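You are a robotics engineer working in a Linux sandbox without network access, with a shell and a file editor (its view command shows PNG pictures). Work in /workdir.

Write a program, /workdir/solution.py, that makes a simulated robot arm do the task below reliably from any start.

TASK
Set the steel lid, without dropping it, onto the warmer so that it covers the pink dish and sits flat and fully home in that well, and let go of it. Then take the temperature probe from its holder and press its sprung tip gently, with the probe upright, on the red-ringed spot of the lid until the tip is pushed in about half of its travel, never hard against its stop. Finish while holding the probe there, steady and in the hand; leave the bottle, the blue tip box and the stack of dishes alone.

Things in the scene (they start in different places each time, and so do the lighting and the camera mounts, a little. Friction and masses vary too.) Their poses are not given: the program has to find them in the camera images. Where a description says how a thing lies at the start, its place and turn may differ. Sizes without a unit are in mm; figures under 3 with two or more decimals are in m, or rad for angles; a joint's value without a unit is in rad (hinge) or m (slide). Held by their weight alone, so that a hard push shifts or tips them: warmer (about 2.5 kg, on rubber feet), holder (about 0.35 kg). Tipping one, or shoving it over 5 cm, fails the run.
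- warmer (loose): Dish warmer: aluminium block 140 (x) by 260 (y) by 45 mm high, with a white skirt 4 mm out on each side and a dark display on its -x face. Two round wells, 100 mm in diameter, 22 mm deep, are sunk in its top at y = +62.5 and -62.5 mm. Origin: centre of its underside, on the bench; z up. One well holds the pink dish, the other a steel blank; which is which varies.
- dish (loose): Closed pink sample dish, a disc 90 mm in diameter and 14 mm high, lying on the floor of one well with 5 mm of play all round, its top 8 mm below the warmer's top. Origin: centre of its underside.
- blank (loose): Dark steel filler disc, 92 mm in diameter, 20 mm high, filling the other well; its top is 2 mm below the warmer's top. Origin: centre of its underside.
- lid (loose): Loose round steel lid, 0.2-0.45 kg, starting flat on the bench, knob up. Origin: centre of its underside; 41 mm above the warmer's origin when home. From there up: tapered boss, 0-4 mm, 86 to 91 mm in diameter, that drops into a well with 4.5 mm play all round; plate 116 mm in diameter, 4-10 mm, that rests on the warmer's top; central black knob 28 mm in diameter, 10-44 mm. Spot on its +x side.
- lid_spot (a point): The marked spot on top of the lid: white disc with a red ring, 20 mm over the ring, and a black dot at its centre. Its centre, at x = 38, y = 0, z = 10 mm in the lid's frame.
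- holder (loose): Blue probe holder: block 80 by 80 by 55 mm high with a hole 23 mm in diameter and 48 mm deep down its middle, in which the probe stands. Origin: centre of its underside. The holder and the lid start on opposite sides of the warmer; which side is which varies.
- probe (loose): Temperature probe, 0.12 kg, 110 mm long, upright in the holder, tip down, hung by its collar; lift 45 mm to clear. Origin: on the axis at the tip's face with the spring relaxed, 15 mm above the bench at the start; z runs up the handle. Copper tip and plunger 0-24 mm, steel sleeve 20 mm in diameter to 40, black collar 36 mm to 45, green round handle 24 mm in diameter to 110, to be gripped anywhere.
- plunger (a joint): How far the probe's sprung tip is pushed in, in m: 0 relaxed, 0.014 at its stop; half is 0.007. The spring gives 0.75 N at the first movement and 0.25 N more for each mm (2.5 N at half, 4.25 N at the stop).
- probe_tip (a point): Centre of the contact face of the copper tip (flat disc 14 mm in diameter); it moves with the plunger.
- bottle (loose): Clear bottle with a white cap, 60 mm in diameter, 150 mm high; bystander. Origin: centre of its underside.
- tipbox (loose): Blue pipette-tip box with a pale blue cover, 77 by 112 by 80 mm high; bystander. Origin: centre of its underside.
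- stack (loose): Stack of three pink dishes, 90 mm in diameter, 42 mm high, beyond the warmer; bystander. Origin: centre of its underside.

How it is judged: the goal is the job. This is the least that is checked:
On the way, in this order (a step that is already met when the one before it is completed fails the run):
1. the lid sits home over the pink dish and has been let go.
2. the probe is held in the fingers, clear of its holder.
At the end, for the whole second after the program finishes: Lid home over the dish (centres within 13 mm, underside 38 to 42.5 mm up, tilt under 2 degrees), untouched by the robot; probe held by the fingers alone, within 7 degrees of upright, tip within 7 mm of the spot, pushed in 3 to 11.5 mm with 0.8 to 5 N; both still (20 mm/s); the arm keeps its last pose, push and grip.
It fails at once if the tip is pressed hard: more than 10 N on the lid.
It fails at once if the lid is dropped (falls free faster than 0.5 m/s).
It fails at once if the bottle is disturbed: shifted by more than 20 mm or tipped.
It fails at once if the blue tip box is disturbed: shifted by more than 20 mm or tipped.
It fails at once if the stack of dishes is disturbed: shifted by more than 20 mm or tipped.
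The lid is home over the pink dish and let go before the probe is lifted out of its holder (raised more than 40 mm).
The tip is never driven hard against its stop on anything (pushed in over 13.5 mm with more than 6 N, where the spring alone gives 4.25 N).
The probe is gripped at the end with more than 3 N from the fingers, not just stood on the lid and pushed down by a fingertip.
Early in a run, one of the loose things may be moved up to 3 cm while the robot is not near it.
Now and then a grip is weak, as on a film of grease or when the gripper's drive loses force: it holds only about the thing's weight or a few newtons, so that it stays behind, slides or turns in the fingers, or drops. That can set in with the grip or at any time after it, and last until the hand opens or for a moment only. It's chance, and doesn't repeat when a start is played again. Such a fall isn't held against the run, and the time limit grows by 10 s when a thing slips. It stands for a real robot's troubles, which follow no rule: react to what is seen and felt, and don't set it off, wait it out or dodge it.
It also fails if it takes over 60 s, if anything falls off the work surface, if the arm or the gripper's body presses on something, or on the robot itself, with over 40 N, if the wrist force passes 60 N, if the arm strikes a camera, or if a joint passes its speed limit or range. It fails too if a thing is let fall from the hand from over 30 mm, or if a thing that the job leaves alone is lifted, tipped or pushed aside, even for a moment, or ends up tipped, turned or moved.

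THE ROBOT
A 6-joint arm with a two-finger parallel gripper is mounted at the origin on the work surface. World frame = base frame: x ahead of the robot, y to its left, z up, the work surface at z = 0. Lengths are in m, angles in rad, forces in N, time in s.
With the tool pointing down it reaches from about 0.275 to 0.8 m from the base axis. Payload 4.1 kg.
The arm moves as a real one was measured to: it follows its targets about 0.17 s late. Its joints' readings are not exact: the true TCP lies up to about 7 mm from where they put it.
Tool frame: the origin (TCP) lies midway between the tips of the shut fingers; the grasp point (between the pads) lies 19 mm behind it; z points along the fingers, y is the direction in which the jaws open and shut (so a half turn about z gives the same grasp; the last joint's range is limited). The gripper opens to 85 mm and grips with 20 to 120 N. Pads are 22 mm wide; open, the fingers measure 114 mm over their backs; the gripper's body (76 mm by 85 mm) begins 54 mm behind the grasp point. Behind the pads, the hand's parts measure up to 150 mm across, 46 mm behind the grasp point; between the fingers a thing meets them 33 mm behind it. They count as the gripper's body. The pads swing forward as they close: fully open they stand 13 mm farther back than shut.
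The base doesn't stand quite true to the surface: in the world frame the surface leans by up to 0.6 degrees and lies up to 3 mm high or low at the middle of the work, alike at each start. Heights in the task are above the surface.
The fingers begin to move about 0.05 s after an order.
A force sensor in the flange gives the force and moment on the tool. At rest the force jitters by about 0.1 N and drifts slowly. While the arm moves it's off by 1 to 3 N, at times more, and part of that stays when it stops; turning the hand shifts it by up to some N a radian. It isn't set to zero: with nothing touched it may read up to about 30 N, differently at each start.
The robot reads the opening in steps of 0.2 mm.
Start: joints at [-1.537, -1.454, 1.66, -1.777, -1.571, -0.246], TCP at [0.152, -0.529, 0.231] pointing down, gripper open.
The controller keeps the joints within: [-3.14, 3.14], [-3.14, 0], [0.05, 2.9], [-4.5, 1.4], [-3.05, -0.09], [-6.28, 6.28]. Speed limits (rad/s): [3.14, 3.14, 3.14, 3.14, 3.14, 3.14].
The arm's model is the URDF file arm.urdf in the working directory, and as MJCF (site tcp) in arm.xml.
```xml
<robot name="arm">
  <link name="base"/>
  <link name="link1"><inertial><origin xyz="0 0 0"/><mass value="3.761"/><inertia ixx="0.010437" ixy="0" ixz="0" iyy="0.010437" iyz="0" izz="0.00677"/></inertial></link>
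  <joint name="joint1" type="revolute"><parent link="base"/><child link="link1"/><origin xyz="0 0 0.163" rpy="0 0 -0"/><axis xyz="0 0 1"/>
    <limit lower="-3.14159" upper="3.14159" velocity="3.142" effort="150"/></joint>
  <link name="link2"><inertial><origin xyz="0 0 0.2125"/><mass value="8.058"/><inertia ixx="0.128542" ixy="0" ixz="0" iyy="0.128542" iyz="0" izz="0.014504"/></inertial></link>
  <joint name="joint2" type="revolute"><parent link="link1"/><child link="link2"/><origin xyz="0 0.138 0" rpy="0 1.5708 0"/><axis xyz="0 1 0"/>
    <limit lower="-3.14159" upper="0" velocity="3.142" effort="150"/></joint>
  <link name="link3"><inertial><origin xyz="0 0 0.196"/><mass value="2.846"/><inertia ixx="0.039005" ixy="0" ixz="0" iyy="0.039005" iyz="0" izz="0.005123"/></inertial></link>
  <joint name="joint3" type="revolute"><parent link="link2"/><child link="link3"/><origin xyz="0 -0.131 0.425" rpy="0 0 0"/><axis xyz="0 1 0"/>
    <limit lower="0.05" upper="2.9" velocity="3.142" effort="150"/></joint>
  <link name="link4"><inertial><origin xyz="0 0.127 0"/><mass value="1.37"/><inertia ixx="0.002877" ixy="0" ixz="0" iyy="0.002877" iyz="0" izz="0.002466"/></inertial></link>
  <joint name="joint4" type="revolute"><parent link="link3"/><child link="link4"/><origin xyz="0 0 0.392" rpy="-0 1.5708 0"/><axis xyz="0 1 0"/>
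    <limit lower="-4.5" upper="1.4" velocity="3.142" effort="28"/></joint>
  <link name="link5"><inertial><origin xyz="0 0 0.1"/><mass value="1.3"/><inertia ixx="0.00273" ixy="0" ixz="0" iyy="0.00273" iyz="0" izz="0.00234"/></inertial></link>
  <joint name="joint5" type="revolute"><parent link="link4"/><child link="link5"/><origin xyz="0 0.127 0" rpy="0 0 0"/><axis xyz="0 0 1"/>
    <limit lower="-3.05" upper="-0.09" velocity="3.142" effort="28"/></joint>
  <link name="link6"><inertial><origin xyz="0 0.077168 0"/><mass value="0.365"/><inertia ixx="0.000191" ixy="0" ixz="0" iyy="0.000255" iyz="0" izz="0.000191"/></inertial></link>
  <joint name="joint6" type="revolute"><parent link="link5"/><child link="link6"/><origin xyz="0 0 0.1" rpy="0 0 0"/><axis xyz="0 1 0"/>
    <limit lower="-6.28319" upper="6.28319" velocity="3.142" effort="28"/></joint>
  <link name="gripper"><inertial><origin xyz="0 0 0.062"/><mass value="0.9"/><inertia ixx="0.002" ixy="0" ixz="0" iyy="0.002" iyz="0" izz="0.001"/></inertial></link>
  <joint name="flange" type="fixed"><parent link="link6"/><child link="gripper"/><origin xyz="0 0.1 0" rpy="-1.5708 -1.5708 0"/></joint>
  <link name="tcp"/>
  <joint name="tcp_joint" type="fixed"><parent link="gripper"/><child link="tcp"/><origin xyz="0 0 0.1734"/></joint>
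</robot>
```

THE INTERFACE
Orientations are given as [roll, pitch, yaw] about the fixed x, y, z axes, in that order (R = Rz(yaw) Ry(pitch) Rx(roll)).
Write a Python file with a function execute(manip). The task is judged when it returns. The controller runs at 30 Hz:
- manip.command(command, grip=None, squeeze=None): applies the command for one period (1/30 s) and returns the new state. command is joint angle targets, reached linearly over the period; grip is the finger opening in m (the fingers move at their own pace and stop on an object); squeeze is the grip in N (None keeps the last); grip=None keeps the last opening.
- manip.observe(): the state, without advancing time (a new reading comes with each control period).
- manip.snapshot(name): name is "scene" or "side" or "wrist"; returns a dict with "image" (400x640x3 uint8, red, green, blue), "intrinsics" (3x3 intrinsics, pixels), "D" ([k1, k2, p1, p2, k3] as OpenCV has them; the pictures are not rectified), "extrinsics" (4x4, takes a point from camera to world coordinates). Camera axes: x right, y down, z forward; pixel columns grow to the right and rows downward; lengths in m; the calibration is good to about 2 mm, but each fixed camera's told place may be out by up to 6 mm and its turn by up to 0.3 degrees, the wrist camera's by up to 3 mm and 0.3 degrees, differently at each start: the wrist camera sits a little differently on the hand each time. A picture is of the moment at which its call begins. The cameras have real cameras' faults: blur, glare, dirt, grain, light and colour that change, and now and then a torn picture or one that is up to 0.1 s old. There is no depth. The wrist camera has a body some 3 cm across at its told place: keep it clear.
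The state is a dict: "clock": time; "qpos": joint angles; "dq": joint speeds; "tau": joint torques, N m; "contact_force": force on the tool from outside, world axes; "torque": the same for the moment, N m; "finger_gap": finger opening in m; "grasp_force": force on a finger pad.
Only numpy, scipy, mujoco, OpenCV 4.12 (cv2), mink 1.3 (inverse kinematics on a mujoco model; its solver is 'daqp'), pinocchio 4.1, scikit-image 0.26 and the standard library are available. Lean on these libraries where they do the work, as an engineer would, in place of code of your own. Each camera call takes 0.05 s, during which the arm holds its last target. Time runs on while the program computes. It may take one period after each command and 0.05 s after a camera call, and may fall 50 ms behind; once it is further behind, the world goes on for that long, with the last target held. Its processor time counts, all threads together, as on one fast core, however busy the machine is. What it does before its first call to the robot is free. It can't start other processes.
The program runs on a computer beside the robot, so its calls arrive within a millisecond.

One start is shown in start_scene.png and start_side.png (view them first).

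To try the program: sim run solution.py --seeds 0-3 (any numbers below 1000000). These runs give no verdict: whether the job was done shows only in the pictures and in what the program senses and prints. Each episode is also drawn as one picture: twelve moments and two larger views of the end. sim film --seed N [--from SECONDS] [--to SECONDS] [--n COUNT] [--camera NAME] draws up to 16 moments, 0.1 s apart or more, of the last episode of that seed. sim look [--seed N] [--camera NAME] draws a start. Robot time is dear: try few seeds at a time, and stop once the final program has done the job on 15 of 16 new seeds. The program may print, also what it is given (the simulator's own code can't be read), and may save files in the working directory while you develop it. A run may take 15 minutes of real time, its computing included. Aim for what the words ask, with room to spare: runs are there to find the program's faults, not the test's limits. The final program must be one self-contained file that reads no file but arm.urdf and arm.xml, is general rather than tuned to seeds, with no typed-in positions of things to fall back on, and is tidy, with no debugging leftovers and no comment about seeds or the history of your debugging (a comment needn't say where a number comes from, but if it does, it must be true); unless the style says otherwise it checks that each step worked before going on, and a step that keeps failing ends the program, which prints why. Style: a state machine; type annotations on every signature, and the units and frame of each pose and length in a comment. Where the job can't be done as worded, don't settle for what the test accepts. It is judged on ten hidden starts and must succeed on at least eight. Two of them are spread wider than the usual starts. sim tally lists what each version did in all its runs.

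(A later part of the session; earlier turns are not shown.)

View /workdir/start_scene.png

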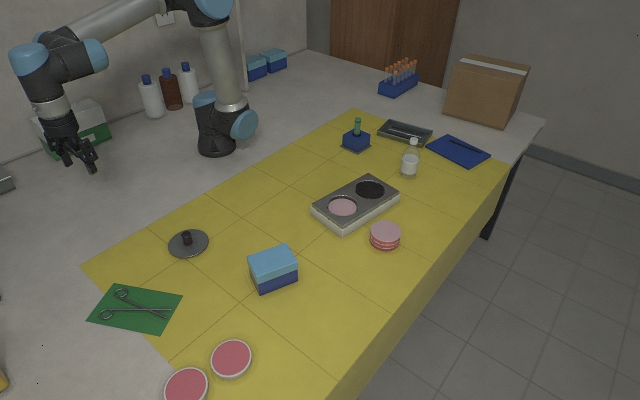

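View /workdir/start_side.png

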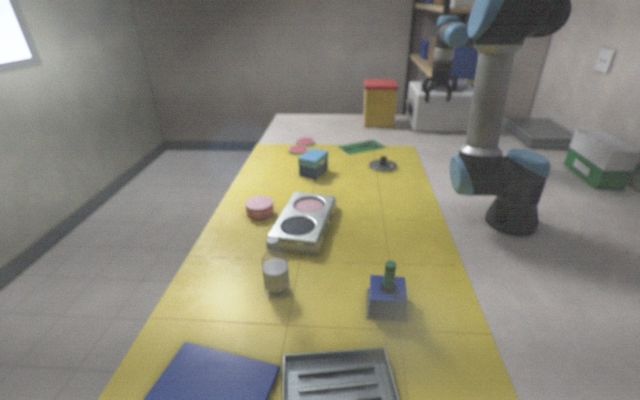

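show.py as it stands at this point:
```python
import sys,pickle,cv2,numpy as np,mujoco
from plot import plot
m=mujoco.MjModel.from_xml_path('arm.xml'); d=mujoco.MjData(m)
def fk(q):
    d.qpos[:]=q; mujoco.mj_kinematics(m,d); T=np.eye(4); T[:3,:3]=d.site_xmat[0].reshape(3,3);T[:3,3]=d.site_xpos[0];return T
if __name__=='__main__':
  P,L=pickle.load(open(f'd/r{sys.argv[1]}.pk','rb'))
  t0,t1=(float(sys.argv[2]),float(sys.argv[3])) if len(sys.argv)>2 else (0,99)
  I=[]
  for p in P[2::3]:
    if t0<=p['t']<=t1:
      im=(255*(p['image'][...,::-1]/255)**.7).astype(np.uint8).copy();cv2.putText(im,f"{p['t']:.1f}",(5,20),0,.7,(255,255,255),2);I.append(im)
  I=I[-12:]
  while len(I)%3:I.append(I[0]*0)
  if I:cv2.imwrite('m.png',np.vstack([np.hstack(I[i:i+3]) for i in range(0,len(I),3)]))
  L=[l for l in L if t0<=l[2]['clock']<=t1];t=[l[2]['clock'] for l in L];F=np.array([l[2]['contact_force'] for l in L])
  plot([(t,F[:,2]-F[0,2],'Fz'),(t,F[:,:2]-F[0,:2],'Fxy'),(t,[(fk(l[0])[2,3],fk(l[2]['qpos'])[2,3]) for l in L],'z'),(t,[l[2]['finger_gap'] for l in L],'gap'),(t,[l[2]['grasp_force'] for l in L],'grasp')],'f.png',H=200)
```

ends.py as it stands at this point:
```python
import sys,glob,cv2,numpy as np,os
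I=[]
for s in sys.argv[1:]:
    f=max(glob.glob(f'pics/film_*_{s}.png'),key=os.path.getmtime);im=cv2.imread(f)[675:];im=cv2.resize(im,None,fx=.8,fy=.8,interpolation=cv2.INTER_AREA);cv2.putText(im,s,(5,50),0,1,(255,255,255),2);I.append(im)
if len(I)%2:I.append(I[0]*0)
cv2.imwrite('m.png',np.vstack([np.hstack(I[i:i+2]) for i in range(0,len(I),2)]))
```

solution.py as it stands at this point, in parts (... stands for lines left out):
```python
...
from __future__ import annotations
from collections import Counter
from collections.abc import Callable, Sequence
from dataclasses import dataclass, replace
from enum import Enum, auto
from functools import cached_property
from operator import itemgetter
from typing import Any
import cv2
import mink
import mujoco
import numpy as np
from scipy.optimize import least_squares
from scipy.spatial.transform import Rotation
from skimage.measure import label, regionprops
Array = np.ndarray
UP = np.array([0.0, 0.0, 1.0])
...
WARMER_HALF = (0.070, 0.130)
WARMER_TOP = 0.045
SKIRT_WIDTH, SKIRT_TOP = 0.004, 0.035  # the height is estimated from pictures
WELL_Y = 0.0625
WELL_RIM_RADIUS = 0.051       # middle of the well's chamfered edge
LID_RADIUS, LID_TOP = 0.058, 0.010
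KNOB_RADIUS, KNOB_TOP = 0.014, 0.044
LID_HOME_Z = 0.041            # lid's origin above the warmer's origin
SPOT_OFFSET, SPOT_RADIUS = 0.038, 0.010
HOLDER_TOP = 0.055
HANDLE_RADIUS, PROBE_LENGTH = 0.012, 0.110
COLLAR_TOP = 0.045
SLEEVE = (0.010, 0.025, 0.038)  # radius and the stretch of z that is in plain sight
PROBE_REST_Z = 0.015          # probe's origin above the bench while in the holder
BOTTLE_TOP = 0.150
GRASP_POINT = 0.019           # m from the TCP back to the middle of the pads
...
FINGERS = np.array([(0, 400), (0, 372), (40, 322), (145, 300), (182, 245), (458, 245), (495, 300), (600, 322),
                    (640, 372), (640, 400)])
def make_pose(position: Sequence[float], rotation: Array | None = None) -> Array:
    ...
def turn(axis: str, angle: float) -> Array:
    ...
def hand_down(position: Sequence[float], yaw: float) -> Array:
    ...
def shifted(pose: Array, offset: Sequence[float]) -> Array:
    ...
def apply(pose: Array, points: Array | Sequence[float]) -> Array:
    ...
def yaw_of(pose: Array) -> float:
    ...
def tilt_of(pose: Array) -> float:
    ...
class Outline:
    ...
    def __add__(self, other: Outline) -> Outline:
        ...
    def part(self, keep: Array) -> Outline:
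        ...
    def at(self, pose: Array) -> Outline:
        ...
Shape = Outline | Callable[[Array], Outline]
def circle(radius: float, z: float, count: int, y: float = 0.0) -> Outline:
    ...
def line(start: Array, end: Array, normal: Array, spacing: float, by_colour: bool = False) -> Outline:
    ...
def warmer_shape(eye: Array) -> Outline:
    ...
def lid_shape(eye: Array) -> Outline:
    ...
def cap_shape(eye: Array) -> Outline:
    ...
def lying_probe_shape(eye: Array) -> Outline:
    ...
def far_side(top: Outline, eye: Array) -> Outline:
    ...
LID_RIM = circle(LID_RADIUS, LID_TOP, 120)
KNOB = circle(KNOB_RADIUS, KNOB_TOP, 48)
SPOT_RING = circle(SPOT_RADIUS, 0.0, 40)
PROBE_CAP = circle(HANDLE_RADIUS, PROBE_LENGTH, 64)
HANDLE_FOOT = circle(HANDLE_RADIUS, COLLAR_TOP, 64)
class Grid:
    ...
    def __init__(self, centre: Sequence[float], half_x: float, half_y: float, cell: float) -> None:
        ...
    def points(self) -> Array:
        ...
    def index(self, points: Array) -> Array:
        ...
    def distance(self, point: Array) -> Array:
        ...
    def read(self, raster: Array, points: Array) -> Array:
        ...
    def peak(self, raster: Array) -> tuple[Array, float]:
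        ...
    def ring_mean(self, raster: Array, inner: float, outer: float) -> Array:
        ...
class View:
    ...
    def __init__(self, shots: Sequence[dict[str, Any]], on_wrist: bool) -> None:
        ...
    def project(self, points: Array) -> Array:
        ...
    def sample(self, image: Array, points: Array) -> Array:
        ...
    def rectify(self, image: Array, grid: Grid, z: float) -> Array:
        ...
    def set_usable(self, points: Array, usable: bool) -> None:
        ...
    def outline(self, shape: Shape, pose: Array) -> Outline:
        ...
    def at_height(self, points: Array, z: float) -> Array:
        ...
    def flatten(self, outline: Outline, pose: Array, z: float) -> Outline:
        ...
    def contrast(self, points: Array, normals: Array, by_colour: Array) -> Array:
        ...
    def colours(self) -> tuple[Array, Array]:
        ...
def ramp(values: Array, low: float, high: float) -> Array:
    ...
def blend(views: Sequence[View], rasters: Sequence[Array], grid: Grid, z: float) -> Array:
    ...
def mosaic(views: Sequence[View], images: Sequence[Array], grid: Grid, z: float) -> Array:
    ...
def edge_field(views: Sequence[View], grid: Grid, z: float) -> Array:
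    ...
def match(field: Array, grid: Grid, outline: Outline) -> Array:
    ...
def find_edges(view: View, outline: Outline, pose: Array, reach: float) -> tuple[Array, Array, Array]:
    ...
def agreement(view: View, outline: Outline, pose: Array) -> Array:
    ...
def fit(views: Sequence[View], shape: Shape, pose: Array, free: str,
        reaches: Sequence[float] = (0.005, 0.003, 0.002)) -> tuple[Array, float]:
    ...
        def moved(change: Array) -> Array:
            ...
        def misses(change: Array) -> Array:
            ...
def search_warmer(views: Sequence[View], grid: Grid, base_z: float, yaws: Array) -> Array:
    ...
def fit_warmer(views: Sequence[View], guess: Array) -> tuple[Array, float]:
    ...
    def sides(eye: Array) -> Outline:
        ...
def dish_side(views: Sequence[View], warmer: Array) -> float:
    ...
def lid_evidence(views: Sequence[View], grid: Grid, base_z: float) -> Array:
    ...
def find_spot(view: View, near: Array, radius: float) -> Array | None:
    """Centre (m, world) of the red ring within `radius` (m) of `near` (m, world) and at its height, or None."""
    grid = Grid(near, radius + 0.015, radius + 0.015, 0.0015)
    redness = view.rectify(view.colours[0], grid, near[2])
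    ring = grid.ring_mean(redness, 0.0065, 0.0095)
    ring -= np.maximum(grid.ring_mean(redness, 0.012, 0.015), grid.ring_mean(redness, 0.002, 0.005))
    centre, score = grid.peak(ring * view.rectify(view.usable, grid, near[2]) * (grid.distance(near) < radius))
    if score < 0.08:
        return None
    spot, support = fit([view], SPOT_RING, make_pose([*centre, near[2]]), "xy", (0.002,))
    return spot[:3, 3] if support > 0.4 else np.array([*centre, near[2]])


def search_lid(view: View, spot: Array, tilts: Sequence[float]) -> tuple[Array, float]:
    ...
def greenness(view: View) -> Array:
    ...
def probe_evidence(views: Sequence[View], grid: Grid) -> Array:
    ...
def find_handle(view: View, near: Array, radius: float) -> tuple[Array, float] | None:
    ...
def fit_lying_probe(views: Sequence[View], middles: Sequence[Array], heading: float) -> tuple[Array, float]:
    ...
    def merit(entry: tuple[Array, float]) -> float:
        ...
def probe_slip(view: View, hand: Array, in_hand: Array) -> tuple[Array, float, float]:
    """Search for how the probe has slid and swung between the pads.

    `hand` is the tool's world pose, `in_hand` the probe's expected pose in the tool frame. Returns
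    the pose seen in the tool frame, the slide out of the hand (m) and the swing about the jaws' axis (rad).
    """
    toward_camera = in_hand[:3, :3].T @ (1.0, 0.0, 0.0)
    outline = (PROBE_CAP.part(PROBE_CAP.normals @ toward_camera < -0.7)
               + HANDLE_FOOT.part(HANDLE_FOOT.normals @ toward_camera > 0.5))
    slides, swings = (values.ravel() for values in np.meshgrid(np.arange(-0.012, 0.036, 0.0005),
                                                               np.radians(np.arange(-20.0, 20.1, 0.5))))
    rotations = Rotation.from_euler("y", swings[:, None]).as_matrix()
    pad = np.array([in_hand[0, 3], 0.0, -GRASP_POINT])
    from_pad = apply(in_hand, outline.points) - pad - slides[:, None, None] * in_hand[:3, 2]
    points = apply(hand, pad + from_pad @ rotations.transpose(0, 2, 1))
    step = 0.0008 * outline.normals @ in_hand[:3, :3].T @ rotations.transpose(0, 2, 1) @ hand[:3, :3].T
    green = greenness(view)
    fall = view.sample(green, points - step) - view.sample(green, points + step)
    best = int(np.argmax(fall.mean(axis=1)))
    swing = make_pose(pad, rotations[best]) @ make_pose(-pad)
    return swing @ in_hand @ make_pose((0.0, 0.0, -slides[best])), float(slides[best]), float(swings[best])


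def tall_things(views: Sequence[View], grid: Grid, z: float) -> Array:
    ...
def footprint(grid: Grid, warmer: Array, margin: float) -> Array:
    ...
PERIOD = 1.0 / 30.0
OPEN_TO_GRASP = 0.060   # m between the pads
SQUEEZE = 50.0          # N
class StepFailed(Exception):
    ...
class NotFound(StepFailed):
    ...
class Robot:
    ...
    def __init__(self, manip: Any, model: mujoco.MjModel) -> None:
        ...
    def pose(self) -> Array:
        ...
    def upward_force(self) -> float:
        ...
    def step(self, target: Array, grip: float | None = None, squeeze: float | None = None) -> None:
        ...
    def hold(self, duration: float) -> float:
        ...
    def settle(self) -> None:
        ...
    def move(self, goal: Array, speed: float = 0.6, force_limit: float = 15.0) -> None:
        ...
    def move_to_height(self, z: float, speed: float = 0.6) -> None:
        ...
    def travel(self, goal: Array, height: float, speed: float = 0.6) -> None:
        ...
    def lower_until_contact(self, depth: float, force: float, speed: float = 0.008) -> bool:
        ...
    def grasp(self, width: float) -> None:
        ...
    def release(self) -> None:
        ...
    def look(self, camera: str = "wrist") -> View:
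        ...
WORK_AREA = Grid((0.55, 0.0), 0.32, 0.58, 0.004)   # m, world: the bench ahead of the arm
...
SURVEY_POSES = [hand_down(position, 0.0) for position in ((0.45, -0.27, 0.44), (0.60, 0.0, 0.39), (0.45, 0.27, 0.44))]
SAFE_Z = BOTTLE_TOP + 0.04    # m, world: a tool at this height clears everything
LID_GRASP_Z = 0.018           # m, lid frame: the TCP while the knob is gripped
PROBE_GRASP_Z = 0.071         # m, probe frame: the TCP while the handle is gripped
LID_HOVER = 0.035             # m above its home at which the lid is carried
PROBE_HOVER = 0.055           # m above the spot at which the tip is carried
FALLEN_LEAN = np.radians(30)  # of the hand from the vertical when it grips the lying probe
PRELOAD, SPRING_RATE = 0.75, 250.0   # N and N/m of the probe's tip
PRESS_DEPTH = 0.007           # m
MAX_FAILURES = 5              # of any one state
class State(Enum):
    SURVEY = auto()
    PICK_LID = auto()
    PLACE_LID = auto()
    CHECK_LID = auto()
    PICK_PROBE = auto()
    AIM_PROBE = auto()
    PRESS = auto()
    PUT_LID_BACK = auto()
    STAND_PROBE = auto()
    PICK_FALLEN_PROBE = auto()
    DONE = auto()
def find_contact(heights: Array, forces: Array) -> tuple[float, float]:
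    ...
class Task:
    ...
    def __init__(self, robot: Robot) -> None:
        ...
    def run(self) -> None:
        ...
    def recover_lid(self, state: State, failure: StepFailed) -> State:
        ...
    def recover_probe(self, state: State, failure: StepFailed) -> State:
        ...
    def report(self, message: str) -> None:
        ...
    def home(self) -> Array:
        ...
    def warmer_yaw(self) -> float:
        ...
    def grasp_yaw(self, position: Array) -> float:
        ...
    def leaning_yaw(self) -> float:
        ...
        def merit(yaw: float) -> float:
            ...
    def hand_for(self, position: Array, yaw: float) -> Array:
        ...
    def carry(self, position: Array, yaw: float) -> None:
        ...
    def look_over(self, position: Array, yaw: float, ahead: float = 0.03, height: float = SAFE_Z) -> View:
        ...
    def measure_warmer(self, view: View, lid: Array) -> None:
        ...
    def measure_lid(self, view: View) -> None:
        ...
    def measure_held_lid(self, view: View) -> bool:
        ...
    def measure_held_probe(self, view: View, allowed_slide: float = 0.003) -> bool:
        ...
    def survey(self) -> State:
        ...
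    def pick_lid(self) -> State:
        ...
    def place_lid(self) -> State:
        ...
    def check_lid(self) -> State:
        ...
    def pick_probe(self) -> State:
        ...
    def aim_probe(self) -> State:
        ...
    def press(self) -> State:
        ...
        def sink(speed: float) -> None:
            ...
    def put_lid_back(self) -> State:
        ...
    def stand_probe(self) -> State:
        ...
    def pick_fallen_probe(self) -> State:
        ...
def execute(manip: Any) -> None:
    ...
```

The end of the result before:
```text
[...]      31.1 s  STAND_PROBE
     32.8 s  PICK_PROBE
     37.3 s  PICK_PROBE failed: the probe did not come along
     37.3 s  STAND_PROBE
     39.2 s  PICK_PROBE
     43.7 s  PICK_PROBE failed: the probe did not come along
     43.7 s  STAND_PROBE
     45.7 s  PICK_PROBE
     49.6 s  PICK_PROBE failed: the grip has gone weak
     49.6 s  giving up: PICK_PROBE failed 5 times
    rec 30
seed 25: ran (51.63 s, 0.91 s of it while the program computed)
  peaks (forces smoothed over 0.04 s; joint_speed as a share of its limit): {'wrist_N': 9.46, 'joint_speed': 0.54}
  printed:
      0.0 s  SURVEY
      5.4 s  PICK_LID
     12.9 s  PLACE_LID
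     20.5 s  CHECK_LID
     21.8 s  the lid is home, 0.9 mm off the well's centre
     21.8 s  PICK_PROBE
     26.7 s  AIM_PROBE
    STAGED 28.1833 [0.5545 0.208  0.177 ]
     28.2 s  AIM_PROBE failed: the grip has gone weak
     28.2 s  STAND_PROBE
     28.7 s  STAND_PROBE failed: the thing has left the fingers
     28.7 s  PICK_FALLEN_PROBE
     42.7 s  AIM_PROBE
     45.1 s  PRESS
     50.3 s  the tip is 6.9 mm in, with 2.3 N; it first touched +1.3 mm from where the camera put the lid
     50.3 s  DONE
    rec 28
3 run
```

```bash
cd /workdir; python3 show.py 26 14 20; cp m.png m3.png; python3 show.py 30 22 32; python3 -c "
import cv2,numpy as np
cv2.imwrite('m.png',np.vstack([cv2.imread('m3.png'),cv2.imread('m.png')]))"; python3 ends.py 21 22 23 25 >/dev/null; cp m.png m4.png;  python3 show.py 30 22 32; python3 -c "
import cv2,numpy as np
cv2.imwrite('m.png',np.vstack([cv2.imread('m3.png'),cv2.imread('m.png')]))"
```

View /workdir/m.png

View /workdir/m4.png

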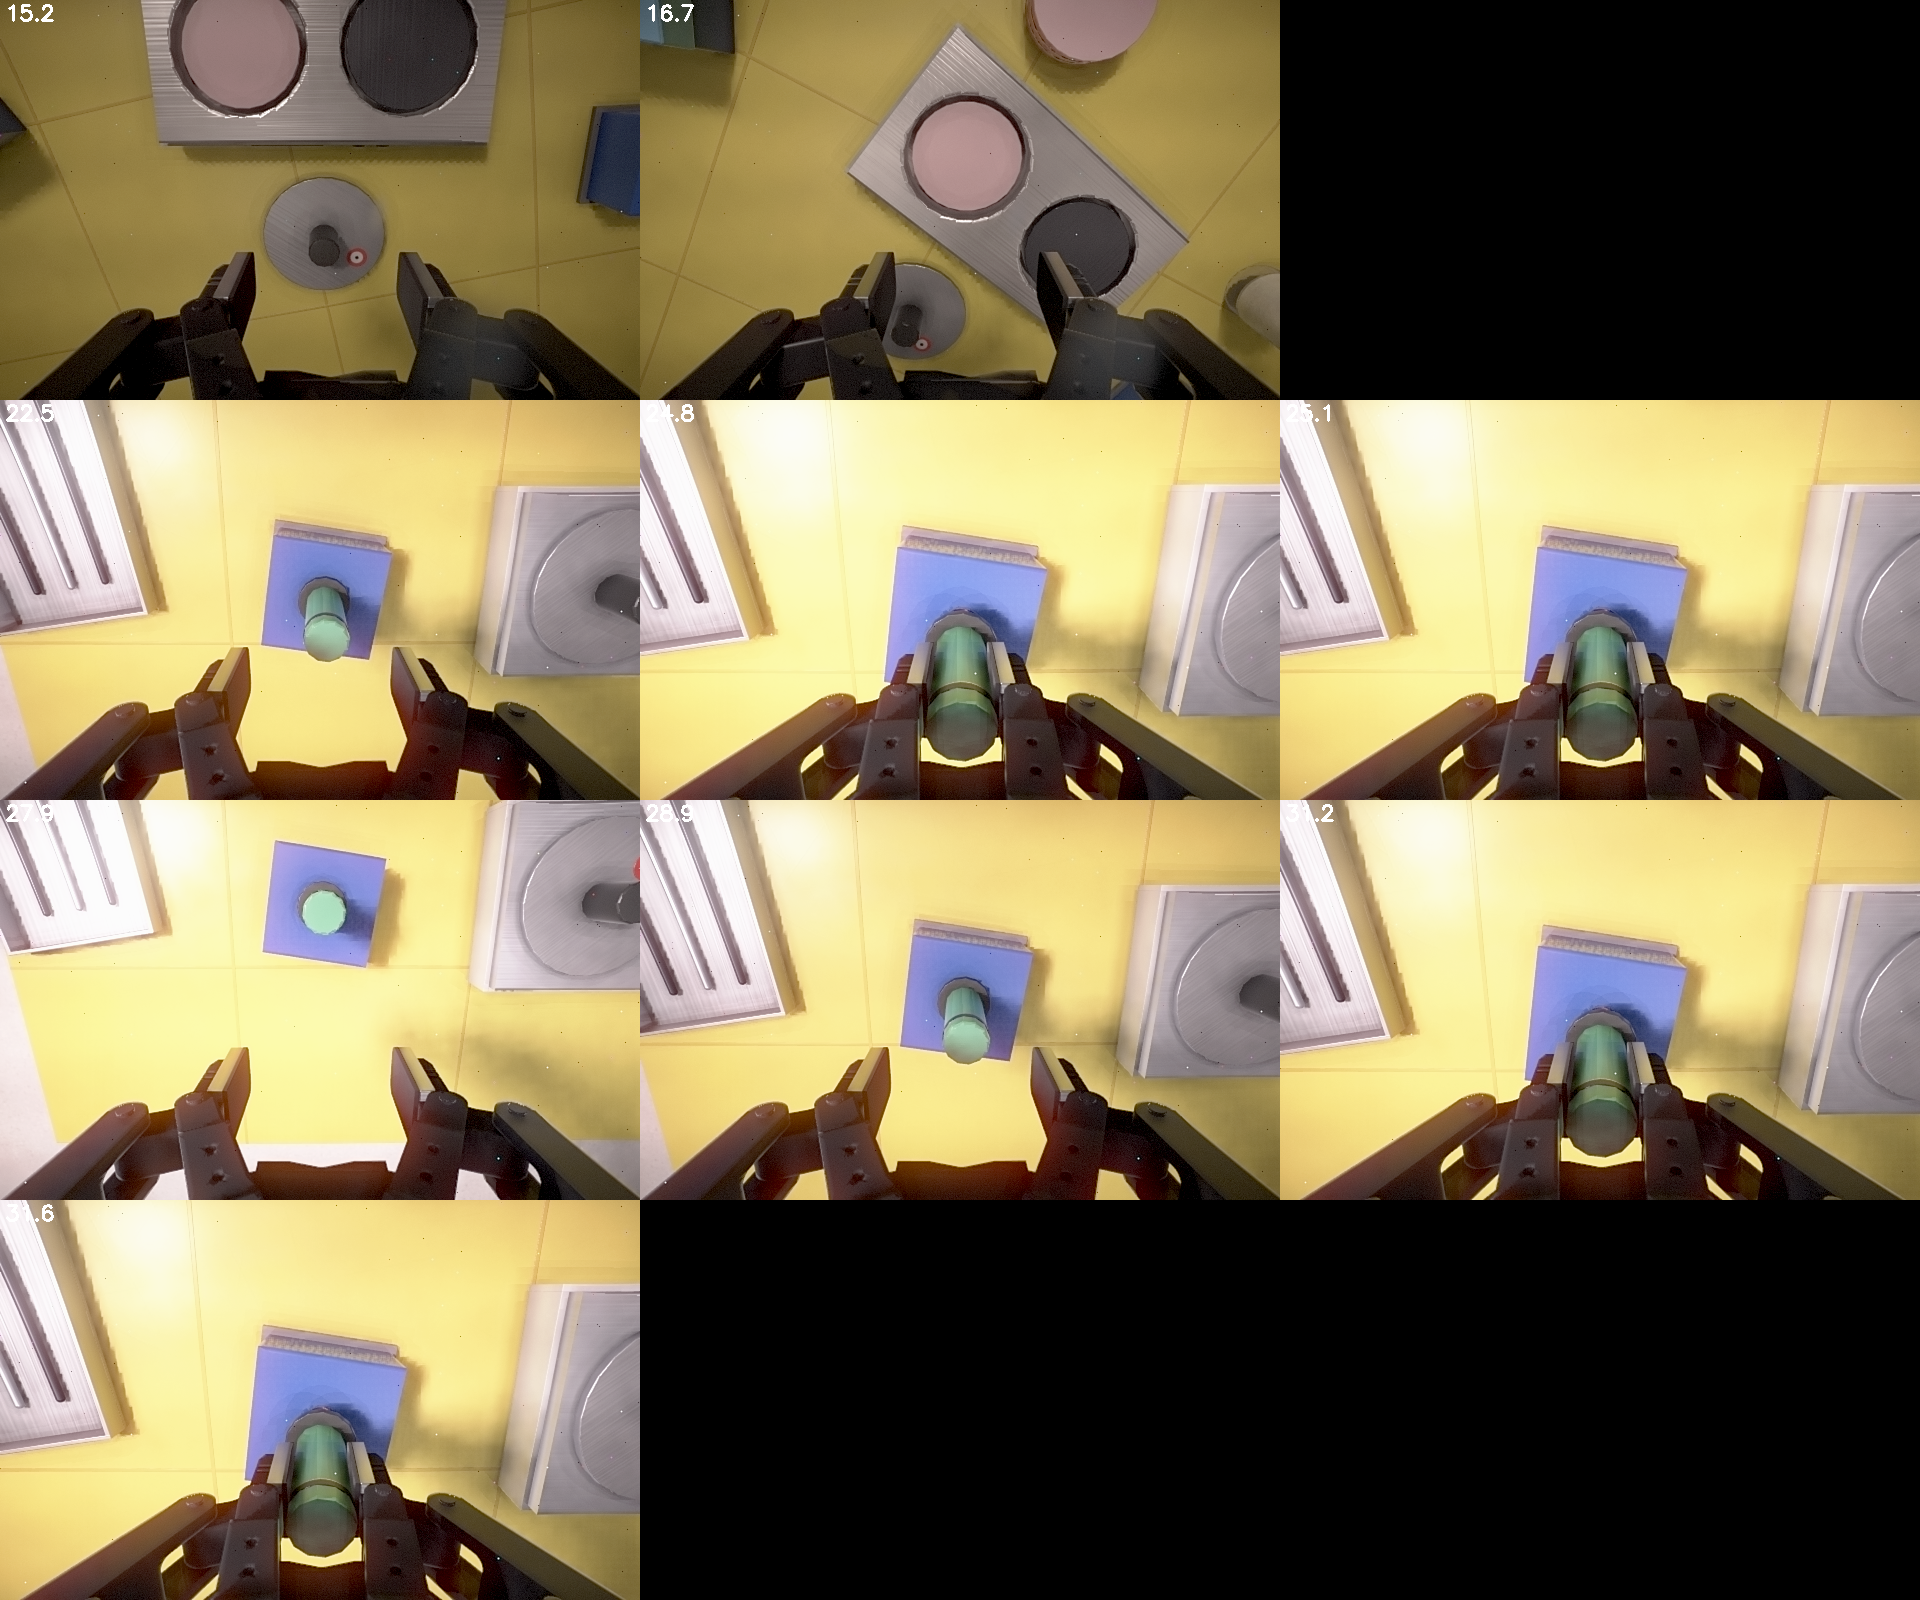

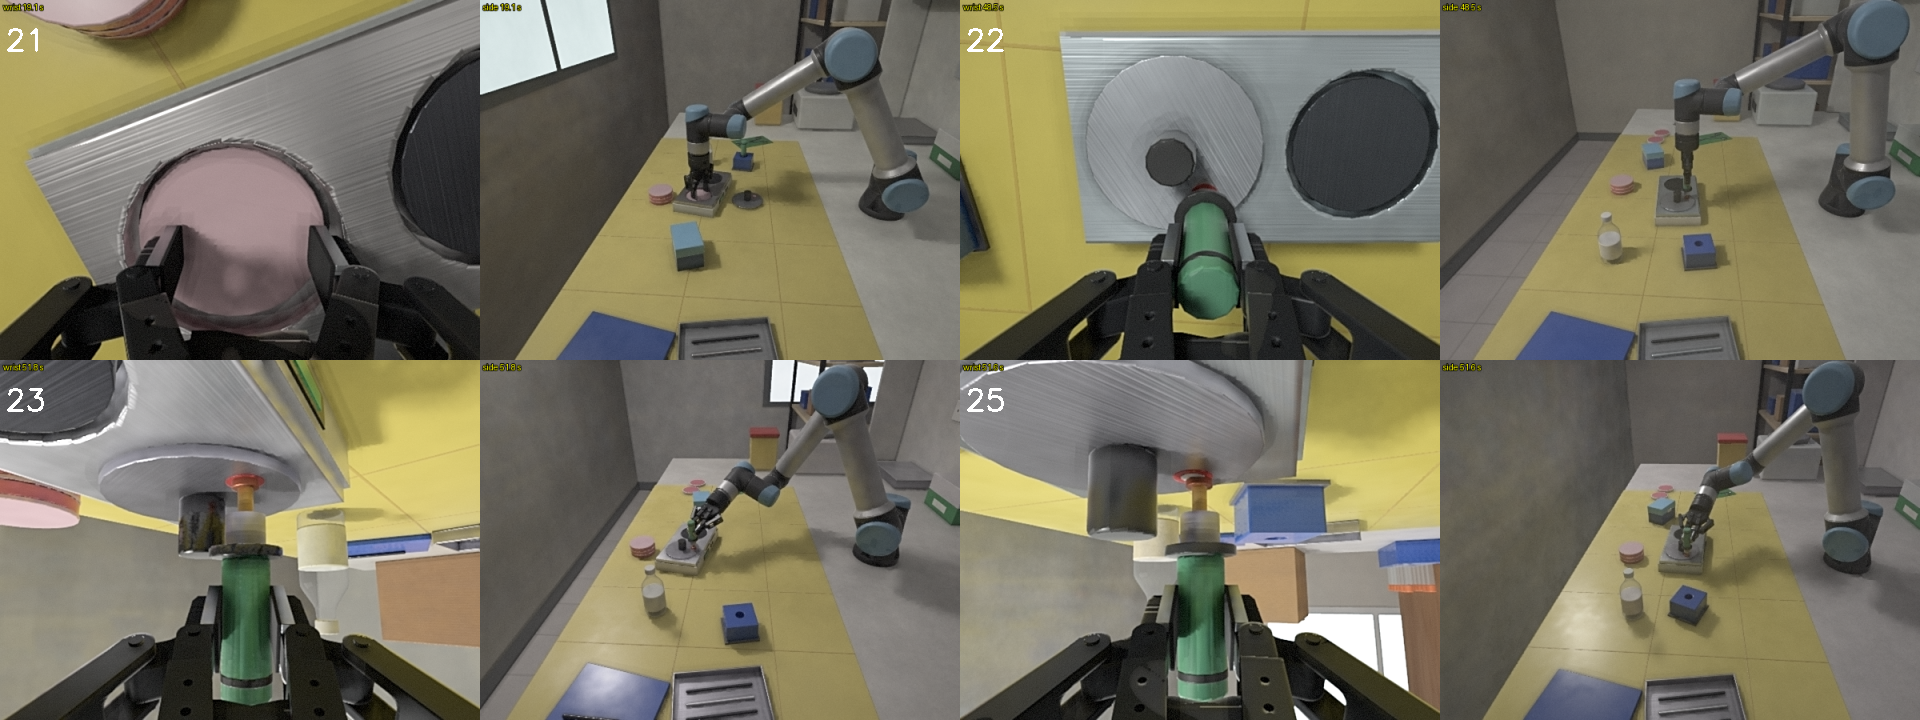

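```bash
cd /workdir; python3 - <<'E'
s=open('solution.py').read()
def rep(a,b):
    global s
    assert a in s,a
    s=s.replace(a,b)
rep('''    outline = (PROBE_CAP.part(PROBE_CAP.normals @ toward_camera < -0.7)
               + HANDLE_FOOT.part(HANDLE_FOOT.normals @ toward_camera > 0.5))
''','''    cap = PROBE_CAP.part(PROBE_CAP.normals @ toward_camera < -0.7)
    outline, count = cap + HANDLE_FOOT.part(HANDLE_FOOT.normals @ toward_camera > 0.5), len(cap.points)
''')
rep('''    green = greenness(view)
    fall = view.sample(green, points - step) - view.sample(green, points + step)
    best = int(np.argmax(fall.mean(axis=1)))
''','''    inside, outside = points - step, points + step
    # The cap stands dark against the bench; at the foot the handle's green ends on the black collar.
    darker = view.sample(view.tone, outside[:, :count]) - view.sample(view.tone, inside[:, :count])
    greener = view.sample(view.colours[0], outside[:, count:]) - view.sample(view.colours[0], inside[:, count:])
    scores = np.tanh(darker[..., 0] / 0.2).mean(axis=1) + np.tanh(greener / 0.3).mean(axis=1)
    best = int(np.argmax(scores))
''')
open('solution.py','w').write(s)
E
cat > t10.py <<'E'
import solution,pickle,re,numpy as np,cv2
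src=open('solution.py').read().replace("    swing = make_pose(pad","    global SC;SC=(np.tanh(darker[best,:,0]/.2).mean(),np.tanh(greener[best]/.3).mean())\n    swing = make_pose(pad").replace("    if score < 0.08:","    global RS;RS=score\n    if score < 0.0:").replace("    return spot[:3, 3] if","    global RU;RU=support\n    return spot[:3, 3] if")
import types,sys;S=types.ModuleType('S');sys.modules['S']=S;exec(src,S.__dict__)
from show import fk
for r in range(1,31):
  P,L=pickle.load(open(f'd/r{r}.pk','rb'));t=np.array([l[2]['clock'] for l in L]);o=[];o2=[]
  for i in range(15,len(P),3):
    p=P[i+2];gap=L[max(np.searchsorted(t,p['t'])-1,0)][2]['finger_gap'];H=fk(p['q'])
    if p['name']!='wrist' or H[2,2]>-.99:continue
    if .02<gap<.0245:
      v=S.View(P[i:i+3],True);_,sl,sw=S.probe_slip(v,H,S.make_pose((0,0,.066),S.turn('x',np.pi)));o.append('%.1f/%.1f(%.2f,%.2f)'%(sl*1e3,np.degrees(sw),*S.SC))
    elif gap>.05 and abs(H[2,3]-.19)<.001 and len(o2)<2:
      v=S.View(P[i:i+3],True);sp=S.find_spot(v,np.r_[H[:2,3]+.03*H[:2,0],.01],.18);rs,ru=S.RS,S.RU;l,s=S.search_lid(v,sp,[0.])
      k=S.agreement(v,S.far_side(S.KNOB,S.apply(np.linalg.inv(l),v.eye)),l).mean();o2.append('ring %.2f %.2f lid %.2f knob %.2f'%(rs,ru,s,k))
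  print(r,*o2,'|',*o)
E
python3 t10.py
```

```text
1 ring 0.27 0.90 lid 0.73 knob 0.62 ring 0.25 0.90 lid 0.69 knob 0.80 | -3.5/-0.5(0.94,0.51) -3.5/-0.5(0.96,0.41) -3.5/-0.5(0.97,0.42)
2 ring 0.30 0.95 lid 0.91 knob 0.92 ring 0.34 0.91 lid 0.74 knob 0.94 | -3.0/-1.0(0.51,0.48) -3.0/0.0(0.47,0.46) -3.0/-0.5(0.49,0.50)
3 ring 0.33 0.97 lid 0.91 knob 0.92 ring 0.29 0.92 lid 0.61 knob 0.82 |
4 ring 0.33 0.97 lid 0.93 knob 0.96 ring 0.34 0.92 lid 0.73 knob 0.95 | 0.5/0.5(0.96,0.74) 0.5/0.5(0.97,0.66) 0.5/0.5(0.98,0.68)
5 ring 0.44 0.96 lid 0.90 knob 0.87 ring 0.41 0.96 lid 0.89 knob 0.85 | -1.5/0.0(0.98,0.68) -1.5/-0.5(0.98,0.66) -1.5/-0.5(0.99,0.64)
6 ring 0.39 0.95 lid 0.86 knob 0.92 ring 0.35 0.90 lid 0.65 knob 0.82 | -1.0/-2.0(0.14,0.74) 0.5/0.0(0.74,0.63) 0.5/0.0(0.89,0.64) 0.5/0.0(0.91,0.64)
7 ring 0.33 0.96 lid 0.88 knob 0.89 ring 0.33 0.91 lid 0.72 knob 0.86 | -0.5/1.0(0.66,0.65) -6.0/5.0(0.46,0.64) -6.0/5.0(0.31,0.65)
8 ring 0.28 0.98 lid 0.92 knob 0.94 ring 0.36 0.96 lid 0.75 knob 0.95 | 0.5/0.5(0.79,0.47) 0.5/0.0(0.78,0.43) 0.5/0.0(0.82,0.48)
9 ring 0.33 0.97 lid 0.89 knob 0.94 ring 0.30 0.94 lid 0.71 knob 0.95 | -0.5/0.5(0.43,0.51) 0.0/0.0(0.58,0.50) 0.0/0.5(0.59,0.48)
10 ring 0.41 0.91 lid 0.88 knob 0.93 ring 0.40 0.90 lid 0.78 knob 0.94 | 2.0/0.5(0.94,0.72) 1.5/0.5(0.96,0.73) 1.5/0.5(0.97,0.72)
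11 ring 0.26 0.93 lid 0.90 knob 0.93 ring 0.29 0.91 lid 0.84 knob 0.91 | -1.0/-1.5(0.85,0.38) -1.0/-1.5(0.78,0.34) -0.5/-1.0(0.80,0.34)
12 ring 0.31 0.98 lid 0.93 knob 0.96 ring 0.35 0.91 lid 0.81 knob 0.94 | 1.5/-0.5(0.94,0.42) 5.5/-1.0(0.90,0.44) 1.5/0.0(0.94,0.44) 1.5/-0.5(0.85,0.59) 1.5/-0.5(0.88,0.59)
13 ring 0.23 0.98 lid 0.93 knob 0.94 ring 0.31 0.97 lid 0.77 knob 0.93 | 1.5/-1.5(0.82,0.42) 1.0/-2.5(0.81,0.31) 1.0/-3.0(0.82,0.29)
14 ring 0.33 0.98 lid 0.94 knob 0.94 ring 0.35 0.94 lid 0.85 knob 0.93 | 1.5/-1.0(0.45,0.30) 1.5/-1.0(0.48,0.32) 2.5/10.0(0.51,0.35)
15 ring 0.40 0.92 lid 0.87 knob 0.91 ring 0.41 0.91 lid 0.87 knob 0.90 | 1.5/-0.5(0.77,0.53) 1.5/-0.5(0.96,0.48) 1.5/-0.5(0.96,0.48)
16 ring 0.34 0.95 lid 0.85 knob 0.84 ring 0.36 0.91 lid 0.71 knob 0.88 | 1.5/0.0(0.93,0.57) 1.5/0.0(0.94,0.55) 1.5/0.5(0.80,0.56)
17 ring 0.41 0.92 lid 0.88 knob 0.93 ring 0.41 0.90 lid 0.80 knob 0.95 | 1.5/0.5(0.93,0.75)
18 ring 0.23 0.98 lid 0.94 knob 0.94 ring 0.24 0.98 lid 0.93 knob 0.92 | 1.5/-1.5(0.82,0.44)
19 ring 0.40 0.92 lid 0.87 knob 0.91 ring 0.35 0.89 lid 0.85 knob 0.89 | 19.5/2.5(0.51,0.03) 1.0/-0.5(0.76,0.54) 1.0/-0.5(0.96,0.49) 1.0/-0.5(0.96,0.50)
20 ring 0.34 0.98 lid 0.94 knob 0.94 ring 0.35 0.98 lid 0.90 knob 0.96 | 2.0/0.5(0.43,0.29) 0.0/-0.5(0.48,0.32) 2.5/10.0(0.51,0.35)
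21 ring 0.35 0.94 lid 0.85 knob 0.83 ring 0.36 0.92 lid 0.74 knob 0.89 | 1.0/0.0(0.92,0.53) 1.0/0.5(0.92,0.53) 3.5/0.5(0.87,0.50) 2.0/0.5(0.92,0.54) 2.5/0.0(0.93,0.54) 2.0/0.5(0.79,0.51)
22 ring 0.26 0.92 lid 0.87 knob 0.86 ring 0.32 0.91 lid 0.70 knob 0.86 | 2.0/0.0(0.81,0.68) 2.0/0.0(0.79,0.66) 8.5/0.0(0.82,0.68) 2.5/0.0(0.82,0.66) 2.5/0.0(0.79,0.68) 2.5/-0.5(0.82,0.70)
23 ring 0.23 0.94 lid 0.88 knob 0.90 ring 0.25 0.94 lid 0.88 knob 0.91 | 2.0/0.0(0.69,0.30) 1.5/-2.0(0.81,0.23) 1.5/-2.5(0.91,0.14)
24 ring 0.39 0.94 lid 0.82 knob 0.85 ring 0.29 0.94 lid 0.87 knob 0.93 | 1.5/0.0(0.72,0.55) 1.0/-0.5(0.77,0.61) 1.0/-0.5(0.79,0.56)
25 ring 0.22 0.99 lid 0.95 knob 0.95 ring 0.21 0.99 lid 0.95 knob 0.94 | 2.0/0.5(0.86,0.75) 1.5/0.5(0.85,0.73) 1.5/0.5(0.86,0.73)
26 ring 0.41 0.87 lid 0.89 knob 0.88 ring 0.09 0.13 lid 0.67 knob 0.02 |
27 ring 0.37 0.91 lid 0.91 knob 0.91 ring 0.04 0.06 lid 0.94 knob 0.93 | 0.5/0.0(0.58,0.66) 1.0/0.0(0.90,0.66) 1.0/0.0(0.85,0.68)
28 ring 0.45 0.95 lid 0.85 knob 0.82 ring 0.36 0.89 lid 0.81 knob 0.90 | 1.5/-0.5(0.74,0.58)
29 ring 0.40 0.86 lid 0.87 knob 0.90 ring 0.26 0.93 lid 0.72 knob 0.90 | 2.0/0.5(0.96,0.58)
30 ring 0.41 0.98 lid 0.94 knob 0.91 ring 0.29 0.94 lid 0.68 knob 0.82 | -0.5/-2.0(0.62,0.57) -1.0/-2.0(0.63,0.57) 1.0/-2.0(0.60,0.55) 1.0/-2.0(0.61,0.55) -1.5/-2.0(0.62,0.57) -1.5/-2.0(0.62,0.57) 0.0/-2.0(0.61,0.57) 0.0/-1.5(0.62,0.57)
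```

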